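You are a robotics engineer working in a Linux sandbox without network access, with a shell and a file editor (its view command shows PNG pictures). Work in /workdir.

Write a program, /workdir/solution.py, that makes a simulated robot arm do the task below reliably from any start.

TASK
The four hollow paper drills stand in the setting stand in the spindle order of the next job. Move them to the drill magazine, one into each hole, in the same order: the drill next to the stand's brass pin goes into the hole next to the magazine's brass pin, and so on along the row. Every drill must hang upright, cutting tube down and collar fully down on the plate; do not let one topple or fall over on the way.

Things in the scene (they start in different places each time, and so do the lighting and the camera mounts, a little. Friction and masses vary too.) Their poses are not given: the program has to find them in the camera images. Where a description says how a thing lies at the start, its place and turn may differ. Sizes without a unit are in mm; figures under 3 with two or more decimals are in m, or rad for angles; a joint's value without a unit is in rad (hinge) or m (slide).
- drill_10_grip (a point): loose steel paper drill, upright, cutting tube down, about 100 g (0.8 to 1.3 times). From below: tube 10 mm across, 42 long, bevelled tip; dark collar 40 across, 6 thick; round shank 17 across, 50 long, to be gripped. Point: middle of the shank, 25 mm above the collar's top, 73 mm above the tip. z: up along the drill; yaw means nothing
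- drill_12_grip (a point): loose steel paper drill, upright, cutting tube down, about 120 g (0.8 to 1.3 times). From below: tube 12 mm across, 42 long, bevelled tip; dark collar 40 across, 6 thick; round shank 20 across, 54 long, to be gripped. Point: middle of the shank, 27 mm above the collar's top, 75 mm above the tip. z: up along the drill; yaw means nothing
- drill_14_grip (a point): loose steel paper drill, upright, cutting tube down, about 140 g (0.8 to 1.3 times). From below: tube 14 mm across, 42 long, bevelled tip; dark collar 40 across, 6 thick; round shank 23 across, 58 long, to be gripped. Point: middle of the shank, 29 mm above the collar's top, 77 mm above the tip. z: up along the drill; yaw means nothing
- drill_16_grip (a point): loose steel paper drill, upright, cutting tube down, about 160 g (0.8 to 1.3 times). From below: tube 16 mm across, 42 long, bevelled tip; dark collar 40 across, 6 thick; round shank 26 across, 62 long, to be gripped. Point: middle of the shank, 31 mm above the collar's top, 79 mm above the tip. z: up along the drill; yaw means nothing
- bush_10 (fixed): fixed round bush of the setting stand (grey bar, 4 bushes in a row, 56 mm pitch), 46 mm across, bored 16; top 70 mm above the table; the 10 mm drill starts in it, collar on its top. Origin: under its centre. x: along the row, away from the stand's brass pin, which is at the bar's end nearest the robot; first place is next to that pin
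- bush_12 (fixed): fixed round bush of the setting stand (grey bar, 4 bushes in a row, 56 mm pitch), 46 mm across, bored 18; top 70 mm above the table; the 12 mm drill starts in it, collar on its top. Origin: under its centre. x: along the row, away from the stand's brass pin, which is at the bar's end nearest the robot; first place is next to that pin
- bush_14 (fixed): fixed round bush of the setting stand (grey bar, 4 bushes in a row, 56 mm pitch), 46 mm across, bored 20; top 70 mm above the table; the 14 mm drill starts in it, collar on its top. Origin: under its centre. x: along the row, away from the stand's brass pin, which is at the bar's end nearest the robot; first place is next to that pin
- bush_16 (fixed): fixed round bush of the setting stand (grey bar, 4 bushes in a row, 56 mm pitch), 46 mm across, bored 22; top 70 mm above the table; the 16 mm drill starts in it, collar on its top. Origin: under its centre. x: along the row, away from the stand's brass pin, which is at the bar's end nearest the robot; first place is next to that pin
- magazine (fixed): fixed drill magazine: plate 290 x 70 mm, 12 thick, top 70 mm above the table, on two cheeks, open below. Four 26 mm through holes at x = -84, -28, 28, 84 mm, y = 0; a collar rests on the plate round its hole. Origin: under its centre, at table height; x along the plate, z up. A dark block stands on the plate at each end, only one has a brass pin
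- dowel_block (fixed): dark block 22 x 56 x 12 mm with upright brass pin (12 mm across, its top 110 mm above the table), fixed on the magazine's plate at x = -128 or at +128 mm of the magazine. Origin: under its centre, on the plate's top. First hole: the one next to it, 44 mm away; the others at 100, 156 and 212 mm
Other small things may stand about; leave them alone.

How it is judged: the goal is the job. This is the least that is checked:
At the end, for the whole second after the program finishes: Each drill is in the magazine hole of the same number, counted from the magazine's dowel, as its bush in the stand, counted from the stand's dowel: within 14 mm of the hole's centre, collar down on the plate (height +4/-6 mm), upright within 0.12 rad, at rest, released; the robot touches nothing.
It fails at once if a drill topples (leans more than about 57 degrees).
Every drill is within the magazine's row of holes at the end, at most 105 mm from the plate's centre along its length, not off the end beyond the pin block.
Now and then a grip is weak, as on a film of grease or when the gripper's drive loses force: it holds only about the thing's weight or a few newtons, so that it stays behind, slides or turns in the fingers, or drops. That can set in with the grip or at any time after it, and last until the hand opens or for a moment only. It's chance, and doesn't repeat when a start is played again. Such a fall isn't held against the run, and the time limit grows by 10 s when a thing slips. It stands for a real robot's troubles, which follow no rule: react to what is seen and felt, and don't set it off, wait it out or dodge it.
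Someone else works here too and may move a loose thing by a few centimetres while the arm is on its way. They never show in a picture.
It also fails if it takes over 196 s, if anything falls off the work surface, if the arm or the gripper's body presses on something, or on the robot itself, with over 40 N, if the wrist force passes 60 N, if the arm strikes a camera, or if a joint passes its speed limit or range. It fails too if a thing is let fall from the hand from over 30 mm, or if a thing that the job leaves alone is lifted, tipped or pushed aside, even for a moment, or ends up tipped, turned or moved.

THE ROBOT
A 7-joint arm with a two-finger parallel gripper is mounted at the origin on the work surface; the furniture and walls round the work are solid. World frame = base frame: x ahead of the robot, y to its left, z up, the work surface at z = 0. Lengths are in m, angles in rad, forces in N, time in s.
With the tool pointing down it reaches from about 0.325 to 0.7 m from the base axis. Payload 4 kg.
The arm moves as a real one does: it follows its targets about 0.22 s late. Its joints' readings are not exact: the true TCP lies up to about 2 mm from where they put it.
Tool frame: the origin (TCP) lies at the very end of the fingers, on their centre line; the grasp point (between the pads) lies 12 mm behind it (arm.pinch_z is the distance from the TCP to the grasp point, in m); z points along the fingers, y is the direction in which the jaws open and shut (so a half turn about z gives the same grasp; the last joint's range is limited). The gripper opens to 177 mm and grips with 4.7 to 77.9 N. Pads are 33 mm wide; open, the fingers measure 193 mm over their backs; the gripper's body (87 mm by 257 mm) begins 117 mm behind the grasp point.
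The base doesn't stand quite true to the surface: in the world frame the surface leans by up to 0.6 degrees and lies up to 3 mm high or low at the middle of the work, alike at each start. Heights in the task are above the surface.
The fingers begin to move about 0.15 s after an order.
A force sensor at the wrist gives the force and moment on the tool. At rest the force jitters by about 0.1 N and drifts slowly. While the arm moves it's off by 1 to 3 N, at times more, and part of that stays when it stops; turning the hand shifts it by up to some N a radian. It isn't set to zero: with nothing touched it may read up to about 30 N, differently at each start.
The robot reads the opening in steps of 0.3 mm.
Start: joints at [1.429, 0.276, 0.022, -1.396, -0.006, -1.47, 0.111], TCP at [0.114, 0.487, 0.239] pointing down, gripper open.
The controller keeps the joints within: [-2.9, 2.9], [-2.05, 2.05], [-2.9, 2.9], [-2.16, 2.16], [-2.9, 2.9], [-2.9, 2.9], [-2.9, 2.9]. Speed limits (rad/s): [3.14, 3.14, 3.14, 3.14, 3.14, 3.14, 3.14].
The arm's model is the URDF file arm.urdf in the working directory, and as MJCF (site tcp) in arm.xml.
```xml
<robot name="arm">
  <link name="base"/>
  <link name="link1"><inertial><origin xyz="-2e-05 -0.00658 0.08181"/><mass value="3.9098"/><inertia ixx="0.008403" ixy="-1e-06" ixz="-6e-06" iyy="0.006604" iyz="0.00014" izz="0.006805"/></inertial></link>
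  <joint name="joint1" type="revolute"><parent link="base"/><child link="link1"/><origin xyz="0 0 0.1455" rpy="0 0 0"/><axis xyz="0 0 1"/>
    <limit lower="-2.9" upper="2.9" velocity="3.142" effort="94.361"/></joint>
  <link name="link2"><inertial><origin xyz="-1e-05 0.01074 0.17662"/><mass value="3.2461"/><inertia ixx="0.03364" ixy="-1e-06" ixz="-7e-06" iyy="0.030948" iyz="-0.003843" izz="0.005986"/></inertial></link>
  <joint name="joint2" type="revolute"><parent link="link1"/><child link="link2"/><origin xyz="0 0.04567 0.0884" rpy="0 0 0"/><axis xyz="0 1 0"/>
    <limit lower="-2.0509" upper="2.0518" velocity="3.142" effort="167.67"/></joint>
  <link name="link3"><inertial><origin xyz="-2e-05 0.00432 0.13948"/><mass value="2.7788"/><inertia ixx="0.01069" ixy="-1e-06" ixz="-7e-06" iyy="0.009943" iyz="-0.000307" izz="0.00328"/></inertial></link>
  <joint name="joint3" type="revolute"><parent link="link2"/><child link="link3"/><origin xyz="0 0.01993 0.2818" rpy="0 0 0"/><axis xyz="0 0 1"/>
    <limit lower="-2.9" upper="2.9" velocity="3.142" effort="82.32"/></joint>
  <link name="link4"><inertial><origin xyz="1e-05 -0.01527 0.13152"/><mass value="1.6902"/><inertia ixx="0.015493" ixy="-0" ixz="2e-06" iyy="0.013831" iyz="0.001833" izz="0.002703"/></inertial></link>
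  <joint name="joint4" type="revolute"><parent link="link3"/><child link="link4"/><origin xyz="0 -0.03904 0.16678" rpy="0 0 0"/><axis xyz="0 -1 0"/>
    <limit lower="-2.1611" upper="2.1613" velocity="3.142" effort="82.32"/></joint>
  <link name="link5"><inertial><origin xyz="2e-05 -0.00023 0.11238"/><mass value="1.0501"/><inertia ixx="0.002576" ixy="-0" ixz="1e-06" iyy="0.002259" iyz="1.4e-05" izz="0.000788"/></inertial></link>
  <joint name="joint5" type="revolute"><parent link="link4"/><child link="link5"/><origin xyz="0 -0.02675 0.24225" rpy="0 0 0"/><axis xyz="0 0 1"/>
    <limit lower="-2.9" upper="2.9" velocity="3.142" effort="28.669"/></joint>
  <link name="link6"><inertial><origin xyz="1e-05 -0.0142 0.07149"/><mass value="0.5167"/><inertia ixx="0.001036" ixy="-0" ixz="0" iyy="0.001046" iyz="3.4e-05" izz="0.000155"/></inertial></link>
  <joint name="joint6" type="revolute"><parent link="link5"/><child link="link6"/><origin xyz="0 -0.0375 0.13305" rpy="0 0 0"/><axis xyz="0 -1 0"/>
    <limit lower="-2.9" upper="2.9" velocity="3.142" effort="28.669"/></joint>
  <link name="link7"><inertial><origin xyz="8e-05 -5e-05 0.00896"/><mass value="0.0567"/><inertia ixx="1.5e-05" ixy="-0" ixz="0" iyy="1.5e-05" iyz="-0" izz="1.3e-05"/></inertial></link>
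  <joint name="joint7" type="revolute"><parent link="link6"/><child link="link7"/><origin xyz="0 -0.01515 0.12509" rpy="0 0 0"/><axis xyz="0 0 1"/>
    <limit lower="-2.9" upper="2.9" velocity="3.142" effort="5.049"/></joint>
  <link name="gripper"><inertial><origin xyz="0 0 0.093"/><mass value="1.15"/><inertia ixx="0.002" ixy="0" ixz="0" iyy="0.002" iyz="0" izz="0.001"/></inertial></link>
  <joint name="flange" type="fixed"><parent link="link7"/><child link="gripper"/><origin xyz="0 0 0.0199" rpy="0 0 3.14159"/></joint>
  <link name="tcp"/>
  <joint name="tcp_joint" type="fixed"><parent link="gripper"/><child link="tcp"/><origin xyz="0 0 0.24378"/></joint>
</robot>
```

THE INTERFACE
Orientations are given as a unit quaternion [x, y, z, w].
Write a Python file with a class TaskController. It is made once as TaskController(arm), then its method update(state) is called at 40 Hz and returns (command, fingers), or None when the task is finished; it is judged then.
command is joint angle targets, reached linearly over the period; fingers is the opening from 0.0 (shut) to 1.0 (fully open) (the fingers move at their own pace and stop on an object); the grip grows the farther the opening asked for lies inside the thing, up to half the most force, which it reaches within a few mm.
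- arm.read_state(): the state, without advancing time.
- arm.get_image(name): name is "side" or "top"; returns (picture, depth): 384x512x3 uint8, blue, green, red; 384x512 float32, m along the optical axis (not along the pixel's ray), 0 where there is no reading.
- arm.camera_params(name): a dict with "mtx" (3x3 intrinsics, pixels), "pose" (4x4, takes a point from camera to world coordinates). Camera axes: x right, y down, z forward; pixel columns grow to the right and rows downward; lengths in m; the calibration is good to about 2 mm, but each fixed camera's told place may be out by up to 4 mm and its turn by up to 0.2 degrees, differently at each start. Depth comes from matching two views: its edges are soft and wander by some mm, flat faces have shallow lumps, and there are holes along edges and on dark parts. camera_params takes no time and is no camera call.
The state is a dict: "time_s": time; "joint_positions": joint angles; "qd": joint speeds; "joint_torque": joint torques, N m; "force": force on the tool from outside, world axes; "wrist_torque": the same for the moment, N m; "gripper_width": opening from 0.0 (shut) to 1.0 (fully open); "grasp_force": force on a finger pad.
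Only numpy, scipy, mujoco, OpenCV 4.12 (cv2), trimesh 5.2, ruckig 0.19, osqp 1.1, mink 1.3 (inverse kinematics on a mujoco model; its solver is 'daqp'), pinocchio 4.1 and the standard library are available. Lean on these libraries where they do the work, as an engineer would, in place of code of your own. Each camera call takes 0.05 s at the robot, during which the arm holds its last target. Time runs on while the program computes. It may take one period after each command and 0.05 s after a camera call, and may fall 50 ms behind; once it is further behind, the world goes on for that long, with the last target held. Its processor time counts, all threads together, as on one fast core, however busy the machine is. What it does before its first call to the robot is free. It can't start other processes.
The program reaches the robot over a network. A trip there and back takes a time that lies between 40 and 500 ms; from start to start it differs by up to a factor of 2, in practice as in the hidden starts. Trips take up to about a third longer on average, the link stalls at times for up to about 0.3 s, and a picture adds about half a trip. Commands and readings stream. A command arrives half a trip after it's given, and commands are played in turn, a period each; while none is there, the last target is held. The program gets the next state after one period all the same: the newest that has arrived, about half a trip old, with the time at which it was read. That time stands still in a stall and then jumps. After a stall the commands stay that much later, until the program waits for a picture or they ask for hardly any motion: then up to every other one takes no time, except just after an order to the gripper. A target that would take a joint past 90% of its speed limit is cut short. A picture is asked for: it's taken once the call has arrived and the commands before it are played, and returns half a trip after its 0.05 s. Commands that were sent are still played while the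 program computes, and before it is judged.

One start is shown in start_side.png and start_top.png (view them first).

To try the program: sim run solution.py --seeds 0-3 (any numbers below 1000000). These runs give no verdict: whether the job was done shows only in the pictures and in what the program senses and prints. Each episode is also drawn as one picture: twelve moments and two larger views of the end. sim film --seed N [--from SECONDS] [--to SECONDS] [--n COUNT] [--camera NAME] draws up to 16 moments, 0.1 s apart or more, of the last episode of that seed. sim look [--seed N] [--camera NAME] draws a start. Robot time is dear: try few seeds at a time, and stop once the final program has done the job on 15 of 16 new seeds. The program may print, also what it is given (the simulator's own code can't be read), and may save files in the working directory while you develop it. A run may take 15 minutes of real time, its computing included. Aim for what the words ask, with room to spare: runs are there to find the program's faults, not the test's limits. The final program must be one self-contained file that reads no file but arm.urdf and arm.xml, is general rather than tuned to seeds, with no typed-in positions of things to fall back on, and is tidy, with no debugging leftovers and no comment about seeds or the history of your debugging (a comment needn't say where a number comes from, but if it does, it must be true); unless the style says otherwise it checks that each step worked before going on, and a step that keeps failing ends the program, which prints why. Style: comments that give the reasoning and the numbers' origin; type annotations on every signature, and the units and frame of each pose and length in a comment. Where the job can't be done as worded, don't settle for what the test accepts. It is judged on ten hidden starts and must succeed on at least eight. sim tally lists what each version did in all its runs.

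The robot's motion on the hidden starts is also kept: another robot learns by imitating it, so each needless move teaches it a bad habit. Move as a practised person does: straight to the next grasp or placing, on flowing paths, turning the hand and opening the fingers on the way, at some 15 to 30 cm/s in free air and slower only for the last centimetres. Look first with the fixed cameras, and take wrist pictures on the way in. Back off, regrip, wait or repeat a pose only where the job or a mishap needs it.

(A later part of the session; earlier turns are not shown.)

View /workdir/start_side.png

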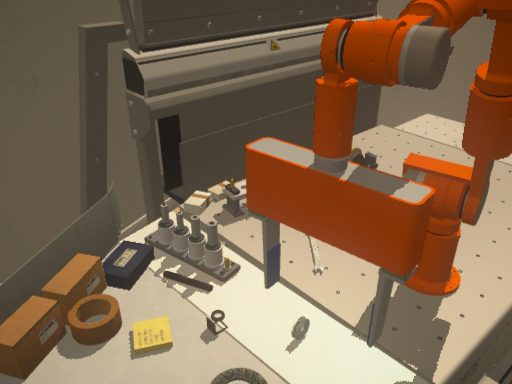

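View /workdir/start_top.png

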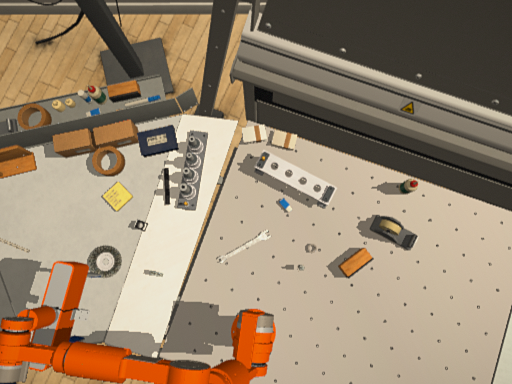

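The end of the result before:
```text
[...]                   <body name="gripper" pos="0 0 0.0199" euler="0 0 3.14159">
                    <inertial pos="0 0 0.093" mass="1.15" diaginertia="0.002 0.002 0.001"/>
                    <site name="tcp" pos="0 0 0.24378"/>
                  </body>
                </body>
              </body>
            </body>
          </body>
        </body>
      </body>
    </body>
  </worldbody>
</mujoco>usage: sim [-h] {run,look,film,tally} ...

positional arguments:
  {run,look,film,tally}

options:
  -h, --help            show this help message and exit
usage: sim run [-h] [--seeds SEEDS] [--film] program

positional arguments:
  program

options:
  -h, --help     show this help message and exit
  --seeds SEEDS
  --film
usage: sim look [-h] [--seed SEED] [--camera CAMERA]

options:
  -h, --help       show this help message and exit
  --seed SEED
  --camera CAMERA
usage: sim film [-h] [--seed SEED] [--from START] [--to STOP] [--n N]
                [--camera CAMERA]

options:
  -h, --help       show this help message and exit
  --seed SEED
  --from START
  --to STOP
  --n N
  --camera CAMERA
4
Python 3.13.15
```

```bash
cd /workdir; mkdir -p data dev; cat > dev/grab.py <<'E'
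import numpy as np, pickle, os, time
class TaskController:
    def __init__(s, arm):
        s.arm=arm; s.k=0
        d={}
        d['state']=arm.read_state()
        for n in ('top','side'):
            d[n]=[arm.get_image(n) for _ in range(3)]
            d[n+'_p']=arm.camera_params(n)
            print(n, arm.read_state()['time_s'])
        i=0
        while True:
            try:
                f=open(f'/workdir/data/g{i}.pkl','xb'); break
            except FileExistsError: i+=1
        pickle.dump(d,f); f.close()
        print(i,d['state'],d['top_p'],d['side_p'],arm.pinch_z,[a for a in dir(arm) if a[0]!='_'])
    def update(s,st):
        return None
E
time sim run dev/grab.py --seeds 0-3; sim look --seed 1; ls pics data; sim tally
```

```text
seed 0: ran (4.0 s)
  peaks (forces smoothed over 0.04 s; joint_speed as a share of its limit): {'wrist_N': 0.03, 'joint_speed': 0.0}
  printed:
    top 1.2167
    side 2.5667
    0 {'time_s': 0.0, 'joint_positions': array([ 1.43031499,  0.27571944,  0.02609779, -1.40007744, -0.0040289 ,
           -1.46774472,  0.11224963]), 'qd': array([-8.46556090e-04, -7.37145727e-04, -6.26832749e-04, -2.07098961e-04,
            4.20348415e-04,  1.38898438e-03,  3.41280212e-05]), 'joint_torque': array([ 2.79301557e-02, -2.87967465e+01, -9.14113316e-01,  1.16288859e+01,
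           -1.00237869e+00, -1.82234955e-02,  2.20013810e-02]), 'force': array([ 2.25582333,  4.0504206 , -6.76625657]), 'wrist_torque': array([ 0.10603814, -0.13616154, -0.04751231]), 'grasp_force': 0.0, 'gripper_width': 1.0005918827508455} {'mtx': array([[439.68773115,   0.        , 260.46912532],
           [  0.        , 439.68773115, 192.16134165],
           [  0.        ,   0.        ,   1.        ]]), 'pose': array([[ 0.00405122, -0.98887795,  0.14867409,  0.27147991],
           [-0.99998291, -0.0033795 ,  0.00477042, -0.02138066],
           [-0.00421492, -0.14869087, -0.98887474,  1.56316191],
           [ 0.        ,  0.        ,  0.        ,  1.        ]])} {'mtx': array([[449.20382197,   0.        , 259.36229516],
           [  0.        , 449.20382197, 193.27906433],
           [  0.        ,   0.        ,   1.        ]]), 'pose': array([[-0.8875962 , -0.20382188,  0.41307338, -0.07606464],
           [-0.46024353,  0.42879541, -0.77737403,  0.99320239],
           [-0.01867814, -0.88010859, -0.47440488,  0.72081127],
           [ 0.        ,  0.        ,  0.        ,  1.        ]])} 0.0115 ['IKError', 'camera_params', 'get_image', 'pinch_z', 'read_state']
seed 1: ran (5.04 s)
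  peaks (forces smoothed over 0.04 s; joint_speed as a share of its limit): {'wrist_N': 0.03, 'joint_speed': 0.0}
  printed:
    top 1.6583
    side 3.5333
    2 {'time_s': 0.0, 'joint_positions': array([ 1.43034279,  0.27574492,  0.02605902, -1.40010511, -0.00402105,
           -1.4676712 ,  0.11219469]), 'qd': array([-0.00071662, -0.00040716,  0.00106841,  0.00056158,  0.00053188,
            0.00071453,  0.00028869]), 'joint_torque': array([ 2.96407334e-02, -2.87840182e+01, -9.07994348e-01,  1.16440376e+01,
           -9.91040462e-01, -1.33349280e-02,  2.18020897e-02]), 'force': array([ 0.52436123, -4.06477907, -1.75025856]), 'wrist_torque': array([-0.04399001,  0.00555478, -0.03875526]), 'grasp_force': 0.0, 'gripper_width': 1.0005918827508455} {'mtx': array([[439.68773115,   0.        , 260.46912532],
           [  0.        , 439.68773115, 192.16134165],
           [  0.        ,   0.        ,   1.        ]]), 'pose': array([[-1.92481783e-02, -9.91715817e-01,  1.27000967e-01,
             2.73734258e-01],
           [-9.99812726e-01,  1.93469403e-02, -4.55956517e-04,
            -3.28077669e-02],
           [-2.00490084e-03, -1.26985960e-01, -9.91902488e-01,
             1.56019763e+00],
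           [ 0.00000000e+00,  0.00000000e+00,  0.00000000e+00,
             1.00000000e+00]])} {'mtx': array([[449.20382197,   0.        , 259.36229516],
           [  0.        , 449.20382197, 193.27906433],
           [  0.        ,   0.        ,   1.        ]]), 'pose': array([[-0.89523229, -0.21058279,  0.39270095, -0.05857396],
           [-0.44544444,  0.44619064, -0.77620433,  0.99825709],
           [-0.01176421, -0.86980964, -0.4932472 ,  0.74383305],
           [ 0.        ,  0.        ,  0.        ,  1.        ]])} 0.0115 ['IKError', 'camera_params', 'get_image', 'pinch_z', 'read_state']
seed 2: ran (4.65 s)
  peaks (forces smoothed over 0.04 s; joint_speed as a share of its limit): {'wrist_N': 0.03, 'joint_speed': 0.0}
  printed:
    top 1.475
    side 3.1833
    3 {'time_s': 0.0, 'joint_positions': array([ 1.4303802 ,  0.27574587,  0.0260769 , -1.40008003, -0.00405129,
           -1.46764889,  0.11221321]), 'qd': array([ 5.95888600e-04, -5.26398111e-05,  6.41538847e-04, -8.54878886e-04,
            4.22196128e-04,  2.61147115e-04,  1.40279001e-05]), 'joint_torque': array([ 2.77005319e-02, -2.87957014e+01, -9.27017832e-01,  1.16287471e+01,
           -9.98891630e-01, -1.73596424e-02,  8.23368817e-03]), 'force': array([-0.17121251, -1.38170704, -5.86074735]), 'wrist_torque': array([ 0.03955967,  0.0874562 , -0.02279729]), 'grasp_force': 0.0, 'gripper_width': 1.0005918827508455} {'mtx': array([[439.68773115,   0.        , 260.46912532],
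           [  0.        , 439.68773115, 192.16134165],
           [  0.        ,   0.        ,   1.        ]]), 'pose': array([[-0.02884905, -0.98908769,  0.14447586,  0.25821145],
           [-0.99950261,  0.03038574,  0.00844057, -0.03954341],
           [-0.01273847, -0.1441605 , -0.98947232,  1.58676606],
           [ 0.        ,  0.        ,  0.        ,  1.        ]])} {'mtx': array([[449.20382197,   0.        , 259.36229516],
           [  0.        , 449.20382197, 193.27906433],
           [  0.        ,   0.        ,   1.        ]]), 'pose': array([[-0.88444242, -0.20663692,  0.41840505, -0.05403996],
           [-0.46590082,  0.44177513, -0.76666235,  0.99200561],
           [-0.02642019, -0.87300396, -0.48699697,  0.73853397],
           [ 0.        ,  0.        ,  0.        ,  1.        ]])} 0.0115 ['IKError', 'camera_params', 'get_image', 'pinch_z', 'read_state']
seed 3: ran (5.28 s)
  peaks (forces smoothed over 0.04 s; joint_speed as a share of its limit): {'wrist_N': 0.03, 'joint_speed': 0.0}
  printed:
    top 1.825
    side 3.775
    1 {'time_s': 0.0, 'joint_positions': array([ 1.43035324,  0.27574087,  0.02604914, -1.40008319, -0.00398364,
           -1.46768584,  0.11222198]), 'qd': array([ 1.32078440e-04,  1.22725848e-04, -6.63015653e-05, -6.47996776e-04,
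           -8.28815883e-06, -5.00574008e-04, -1.01845684e-04]), 'joint_torque': array([ 4.06230967e-02, -2.87902660e+01, -9.20372515e-01,  1.16171229e+01,
           -9.99222543e-01, -9.97180477e-03,  2.44585450e-02]), 'force': array([1.97365902, 0.13041725, 0.45454916]), 'wrist_torque': array([ 0.00336222, -0.02920251, -0.01795592]), 'grasp_force': 0.0, 'gripper_width': 1.0005918827508455} {'mtx': array([[439.68773115,   0.        , 260.46912532],
           [  0.        , 439.68773115, 192.16134165],
           [  0.        ,   0.        ,   1.        ]]), 'pose': array([[-0.01247489, -0.99098013,  0.13342696,  0.27370173],
           [-0.99986138,  0.01383415,  0.00926503, -0.04006475],
           [-0.01102731, -0.13329289, -0.99101534,  1.58212563],
           [ 0.        ,  0.        ,  0.        ,  1.        ]])} {'mtx': array([[449.20382197,   0.        , 259.36229516],
           [  0.        , 449.20382197, 193.27906433],
           [  0.        ,   0.        ,   1.        ]]), 'pose': array([[-0.86739711, -0.26056194,  0.42394544, -0.07642786],
           [-0.4971754 ,  0.41791653, -0.76036991,  0.98867902],
           [ 0.02094965, -0.8703179 , -0.49204457,  0.73482528],
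           [ 0.        ,  0.        ,  0.        ,  1.        ]])} 0.0115 ['IKError', 'camera_params', 'get_image', 'pinch_z', 'read_state']
4 run
picture: /workdir/pics/look_1.png
data:
g0.pkl
g1.pkl
g2.pkl
g3.pkl

pics:
look_1.png
version 1, dev/grab.py: 4 runs, on seeds 0-3; peak wrist force 0 N, highest fall 0 mm, largest shift of a thing to be left alone 0 mm
The program as it stands hasn't run.

real	0m24.533s
user	0m0.037s
sys	0m0.016s
```

```bash
cd /workdir; cat > dev/view.py <<'E'
import pickle, cv2, numpy as np
rows=[]
for i in range(4):
    d=pickle.load(open(f'data/g{i}.pkl','rb'))
    rows.append(np.hstack([d['top'][0][0],d['side'][0][0]]))
cv2.imwrite('pics/all.png',np.vstack([np.hstack(rows[:2]),np.hstack(rows[2:])]))
d=pickle.load(open(f'data/g0.pkl','rb'))
def cloud(D,p):
    K=p['mtx'];T=p['pose'];v,u=np.mgrid[:384,:512]
    P=np.stack([(u-K[0,2])/K[0,0]*D,(v-K[1,2])/K[1,1]*D,D],-1)
    return P@T[:3,:3].T+T[:3,3]
out=[]
for n,(a,b) in (('top',(160,110)),('side',(130,170))):
    im,D=d[n][0]
    z=cloud(D,d[n+'_p'])[...,2]
    c=cv2.applyColorMap(np.clip((z+.01)/.16*255,0,255).astype('u1'),cv2.COLORMAP_TURBO); c[D==0]=0
    out.append(np.hstack([cv2.resize(x[b:b+120,a:a+190],None,fx=5,fy=5,interpolation=cv2.INTER_NEAREST) for x in (im,c)]))
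    D2=d[n][1][1];m=(D>0)&(D2>0);print(np.std((D-D2)[m]),np.median(abs(D-D2)[m]),np.std(im.astype(float)-d[n][1][0]))
cv2.imwrite('pics/zoom.png',np.vstack(out))
E
python dev/view.py
```

View /workdir/pics/all.png

View /workdir/pics/zoom.png

```text
0.0074898857 0.0036388636 1.2130937933380495
0.007822748 0.0026035905 0.8577296461413184
```

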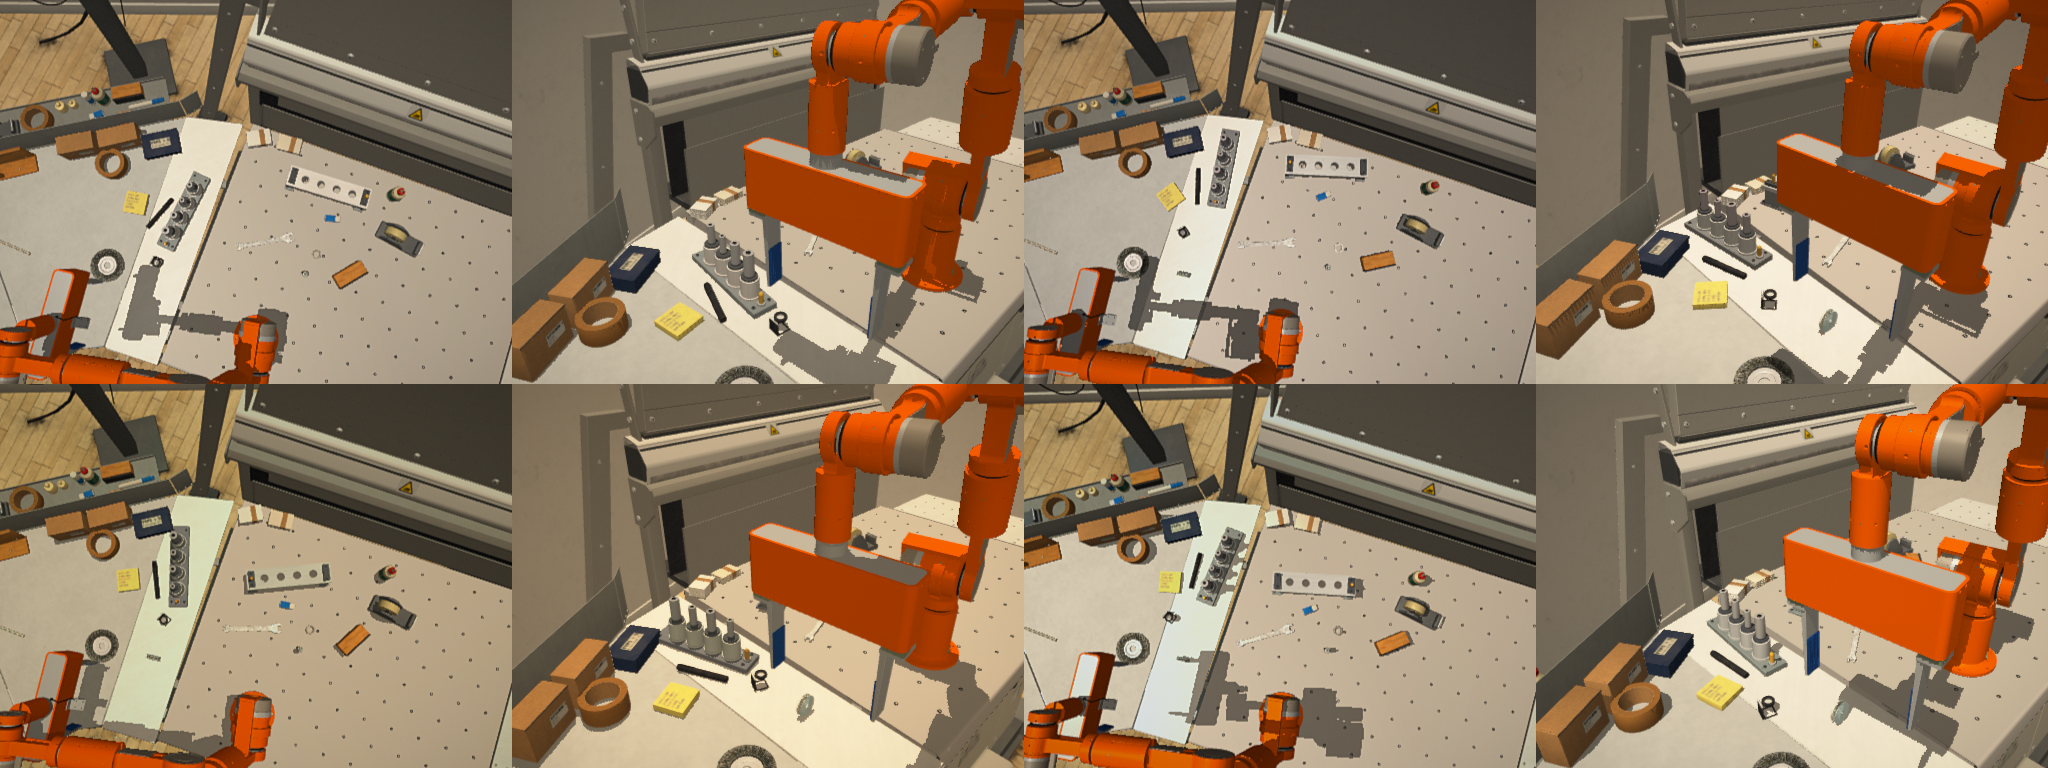

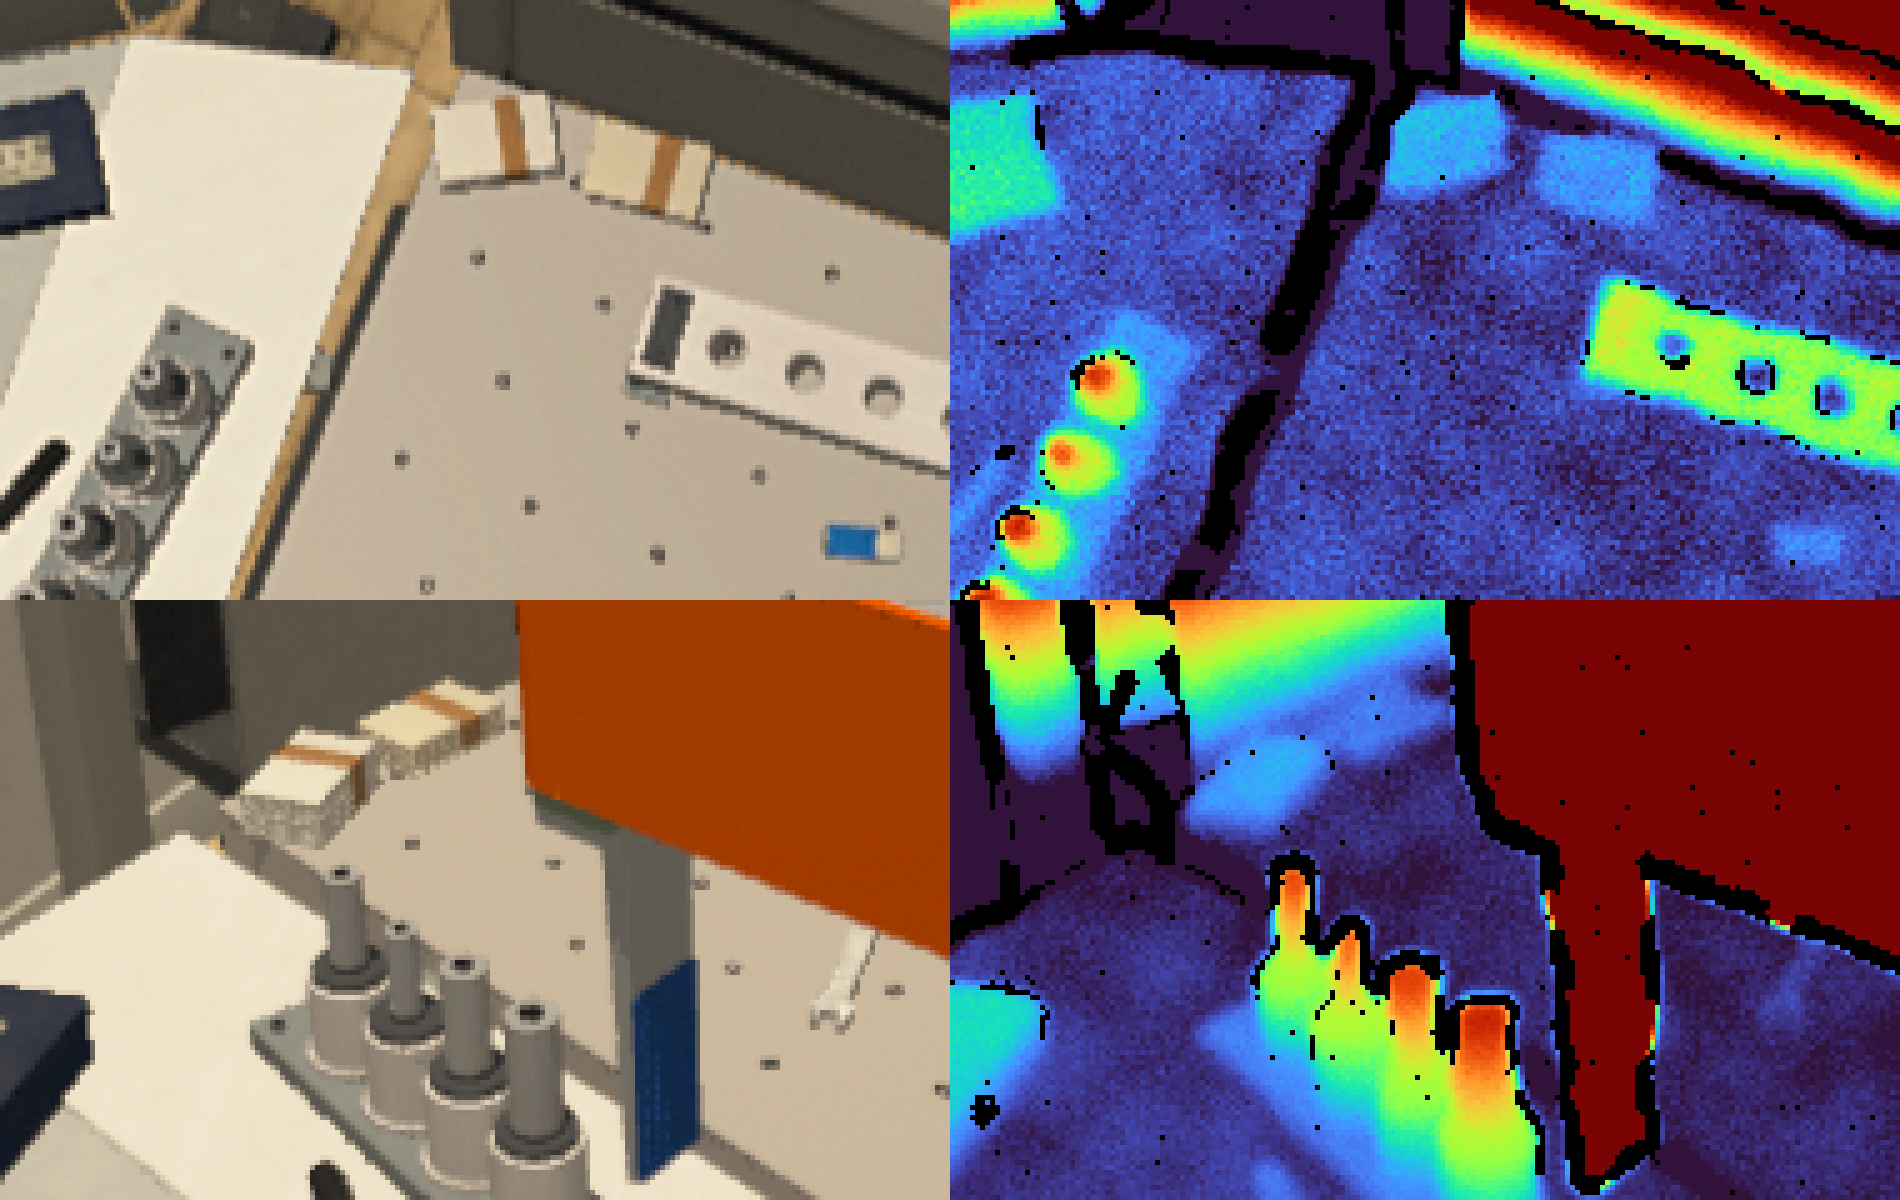

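```bash
cd /workdir; cat > dev/common.py <<'E'
import pickle, cv2, numpy as np, mujoco
def load(i): return pickle.load(open(f'/workdir/data/g{i}.pkl','rb'))
def cloud(D,p):
    K=p['mtx'];T=p['pose'];v,u=np.mgrid[:384,:512]
    P=np.stack([(u-K[0,2])/K[0,0]*D,(v-K[1,2])/K[1,1]*D,D],-1)
    return P@T[:3,:3].T+T[:3,3]
def proj(P,p):
    K=p['mtx'];T=p['pose'];c=(P-T[:3,3])@T[:3,:3];return c[...,:2]/c[...,2:]*K[0,0]+K[:2,2]
def ortho(im,p,o,ex,ey,w,h,s):
    v,u=np.mgrid[:h,:w]
    P=np.array(o)+((u-w/2)*s)[...,None]*np.array(ex)+((v-h/2)*s)[...,None]*np.array(ey)
    uv=proj(P,p).astype('f4');return cv2.remap(im,uv[...,0],uv[...,1],cv2.INTER_CUBIC)
M=mujoco.MjModel.from_xml_path('/workdir/arm.xml');DD=mujoco.MjData(M)
def fk(q):
    DD.qpos[:]=q;mujoco.mj_kinematics(M,DD);T=np.eye(4);T[:3,:3]=DD.site_xmat[0].reshape(3,3);T[:3,3]=DD.site_xpos[0];return T
np.set_printoptions(precision=4,suppress=True,linewidth=160)
E
cat > dev/v2.py <<'E'
from common import *
ds=[load(i) for i in range(4)]
T=fk(ds[0]['state']['joint_positions']);print(T)
for cam,o in (('top',(.2,-.4,0)),('top',(.42,.1,0)),('side',(0.0,.25,0))):
  ims=[cv2.cvtColor(ortho(d[cam][0][0],d[cam+'_p'],o,(1,0,0),(0,1,0),256,256,.001),cv2.COLOR_BGR2GRAY).astype('f4') for d in ds]
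  ims=[cv2.GaussianBlur(i,(0,0),2)-cv2.GaussianBlur(i,(0,0),6) for i in ims]
  r=[]
  for i in ims:
      c=cv2.matchTemplate(i,ims[0][30:-30,30:-30],cv2.TM_CCOEFF_NORMED);_,m,_,l=cv2.minMaxLoc(c);r.append((l[0]-30,l[1]-30,round(m,2)))
  print(cam,o,r)
hm=[]
for d in ds:
    D=np.median([x[1] for x in d['top']],0);P=cloud(D,d['top_p'])[D>0]
    H=np.full((250,300),-.1)
    i=((1.0-P[:,0])/.004).astype(int);j=((.6-P[:,1])/.004).astype(int);m=(i>=0)&(i<250)&(j>=0)&(j<300)
    np.maximum.at(H,(i[m],j[m]),P[m,2])
    hm.append(cv2.resize(cv2.applyColorMap(np.clip((H+.02)/.6*255,0,255).astype('u1'),cv2.COLORMAP_TURBO),None,fx=2.5,fy=2.5,interpolation=0))
    for cam in('top','side'):
        D=np.median([x[1] for x in d[cam]],0);P=cloud(D,d[cam+'_p'])[D>0]
        Q=P[(P[:,0]>.1)&(P[:,0]<.65)&(abs(P[:,1])<.45)&(abs(P[:,2])<.02)]
        for k in range(5):
            A=np.c_[Q[:,0]-.5,Q[:,1],np.ones(len(Q))];c=np.linalg.lstsq(A,Q[:,2])[0];r=Q[:,2]-A@c;Q=Q[abs(r)<2.5*r.std()]
        print(cam,c,r.std())
cv2.imwrite('../pics/hm.png',np.vstack([np.hstack(hm[:2]),np.hstack(hm[2:])]))
d=ds[0]
a=cv2.resize(d['side'][0][0][110:350,220:430],None,fx=4,fy=4,interpolation=0)
b=cv2.resize(d['top'][0][0][255:375,0:120],None,fx=8,fy=8,interpolation=0)
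cv2.imwrite('../pics/zoom.png',np.hstack([a,b]))
E
cd dev; python v2.py; python -c "import matplotlib; print(matplotlib.__version__)"
```

View /workdir/pics/hm.png

View /workdir/pics/zoom.png

```text
[[ 0.2252  0.9743 -0.0033  0.1112]
 [ 0.9743 -0.2252 -0.0015  0.4867]
 [-0.0022 -0.0029 -1.      0.2368]
 [ 0.      0.      0.      1.    ]]
top (0.2, -0.4, 0) [(0, 0, 1.0), (-1, -6, 0.23), (-1, 7, 0.3), (-3, -28, 0.21)]
top (0.42, 0.1, 0) [(0, 0, 1.0), (30, -17, 0.76), (-7, 5, 0.8), (1, 1, 0.76)]
side (0.0, 0.25, 0) [(0, 0, 1.0), (4, -10, 0.54), (-10, -4, 0.45), (10, -1, 0.24)]
top [0.0025 0.0073 0.0009] 0.003103686009552737
side [ 0.0014  0.011  -0.0067] 0.001919910786633459
top [0.0003 0.0042 0.003 ] 0.0031151327267738053
side [0.0052 0.0058 0.0038] 0.0019614059411456383
top [0.0015 0.0093 0.0007] 0.0031033547844113297
side [ 0.0042  0.0084 -0.0019] 0.0020609523524132076
top [0.0026 0.0093 0.0022] 0.0032672088443507982
side [ 0.0059  0.0134 -0.0039] 0.0019404401250104572
Traceback (most recent call last):
  File "<string>", line 1, in <module>
    import matplotlib; print(matplotlib.__version__)
    ^^^^^^^^^^^^^^^^^
ModuleNotFoundError: No module named 'matplotlib'
```

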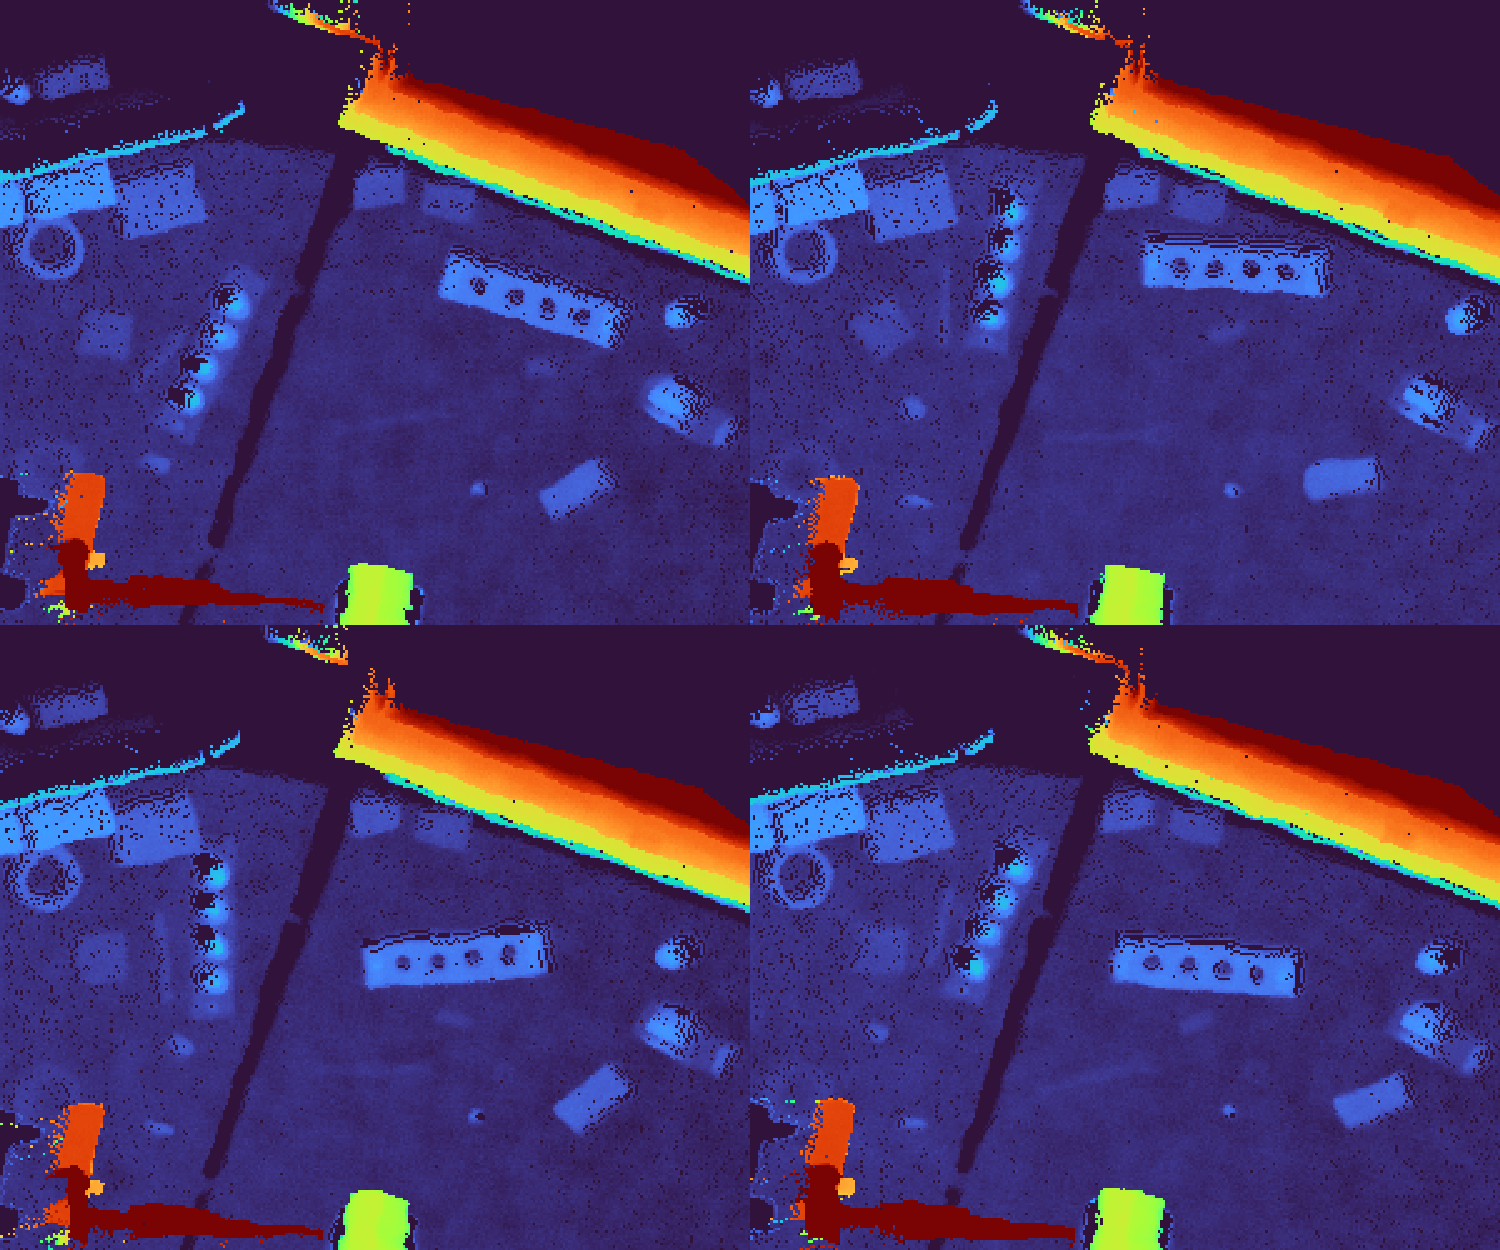

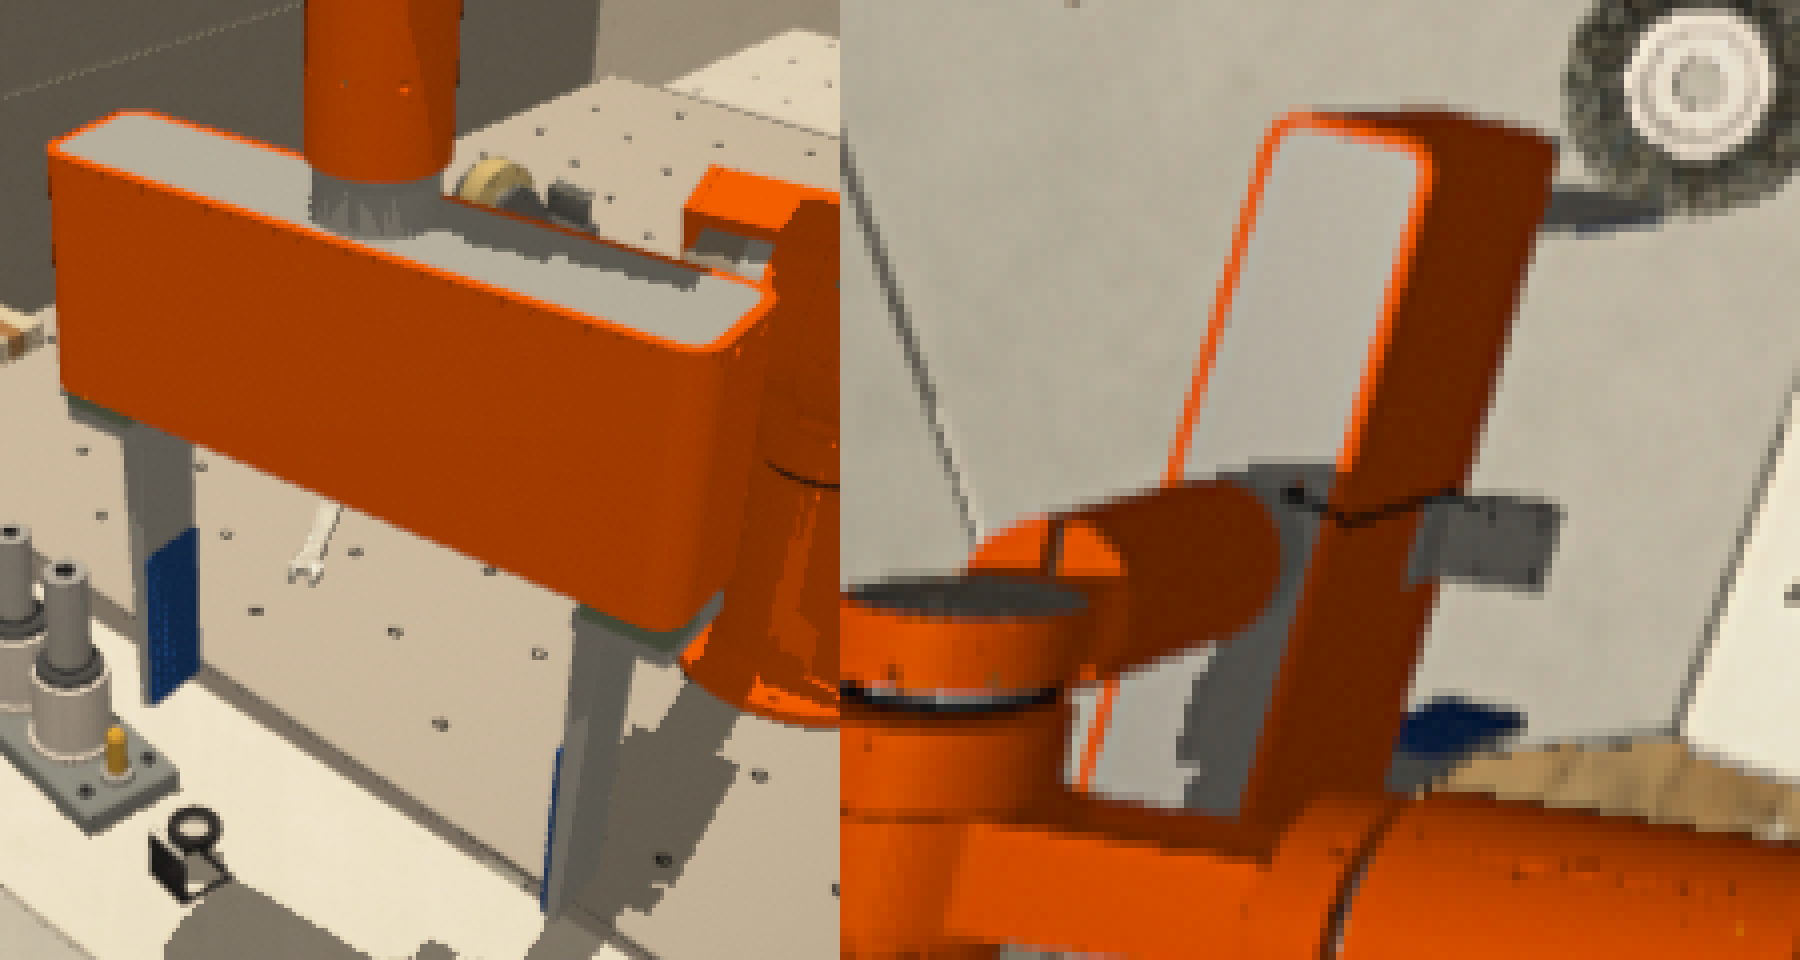

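```bash
cd /workdir/dev; cat > v3.py <<'E'
from common import *
ds=[load(i) for i in range(4)]
mg=[(327,187),(301,168),(287,194),(291,200)];st=[(184,210),(198,168),(179,182),(195,182)]
r1=[cv2.resize(d['top'][0][0][v-24:v+24,u-52:u+52],None,fx=8,fy=8,interpolation=0) for d,(u,v) in zip(ds,mg)]
r2=[cv2.resize(d['top'][0][0][v-45:v+45,u-26:u+26],None,fx=8,fy=8,interpolation=0) for d,(u,v) in zip(ds,st)]
cv2.imwrite('../pics/zoom.png',np.vstack([np.hstack(r1[:2]),np.hstack(r1[2:]),np.hstack(r2)]))
for d in ds:
  T=fk(d['state']['joint_positions'])
  for cam in('top','side'):
    D=np.median([x[1] for x in d[cam]],0);P=cloud(D,d[cam+'_p'])[D>0];Q=(P-T[:3,3])@T[:3,:3]
    m=(abs(Q[:,0])<.012)&(abs(Q[:,1])>.05)&(abs(Q[:,1])<.11)&(abs(Q[:,2]+.23)<.03);print(cam,np.median(Q[m,2]))
    m=(abs(Q[:,0])<.1)&(abs(Q[:,1])<.16)&(abs(Q[:,2]+.18)<.04);print(np.percentile(Q[m],[1,50,99],axis=0).T[:2].ravel())
E
python v3.py; cd ..; for s in 4 5 6 7 8 9 10 11 12 13 14 15; do sim look --seed $s >/dev/null; done; python -c "
import cv2,numpy as np
a=[cv2.imread(f'pics/look_{i}.png') for i in range(4,16)];print(a[0].shape)
a=[cv2.resize(x,None,fx=660/x.shape[1],fy=660/x.shape[1],interpolation=cv2.INTER_AREA) for x in a]
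cv2.imwrite('pics/all.png',np.vstack([np.hstack(a[i:i+3]) for i in range(0,12,3)]))"; sim tally
```

View /workdir/pics/zoom.png

View /workdir/pics/all.png

```text
top -0.24574715161853977
[-0.0521 -0.0266  0.0407 -0.0683  0.0194  0.1322]
side -0.24043550064556363
[-0.0097  0.0282  0.0311 -0.1296 -0.0379  0.1156]
top -0.246677590907967
[-0.0551 -0.0319  0.0312 -0.0684  0.022   0.1286]
side -0.24623151043829317
[-0.0104  0.0275  0.0302 -0.1299 -0.0391  0.1147]
top -0.2463891801669584
[-0.0501 -0.0253  0.049  -0.0825  0.013   0.125 ]
side -0.243583445145637
[-0.0117  0.0241  0.0266 -0.1282 -0.0334  0.1173]
top -0.2472042392679745
[-0.0531 -0.0268  0.014  -0.0748  0.0217  0.13  ]
side -0.24096286356558394
[-0.0108  0.0298  0.0326 -0.1268 -0.0349  0.1176]
(384, 512, 3)
version 1, dev/grab.py: 4 runs, on seeds 0-3; peak wrist force 0 N, highest fall 0 mm, largest shift of a thing to be left alone 0 mm
The program as it stands hasn't run.
[ WARN:0@0.110] global loadsave.cpp:275 findDecoder imread_('pics/look_14.png'): can't open/read file: check file path/integrity
[ WARN:0@0.110] global loadsave.cpp:275 findDecoder imread_('pics/look_15.png'): can't open/read file: check file path/integrity
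Traceback (most recent call last):
  File "<string>", line 4, in <module>
    a=[cv2.resize(x,None,fx=660/x.shape[1],fy=660/x.shape[1],interpolation=cv2.INTER_AREA) for x in a]
                                ^^^^^^^
AttributeError: 'NoneType' object has no attribute 'shape'
```

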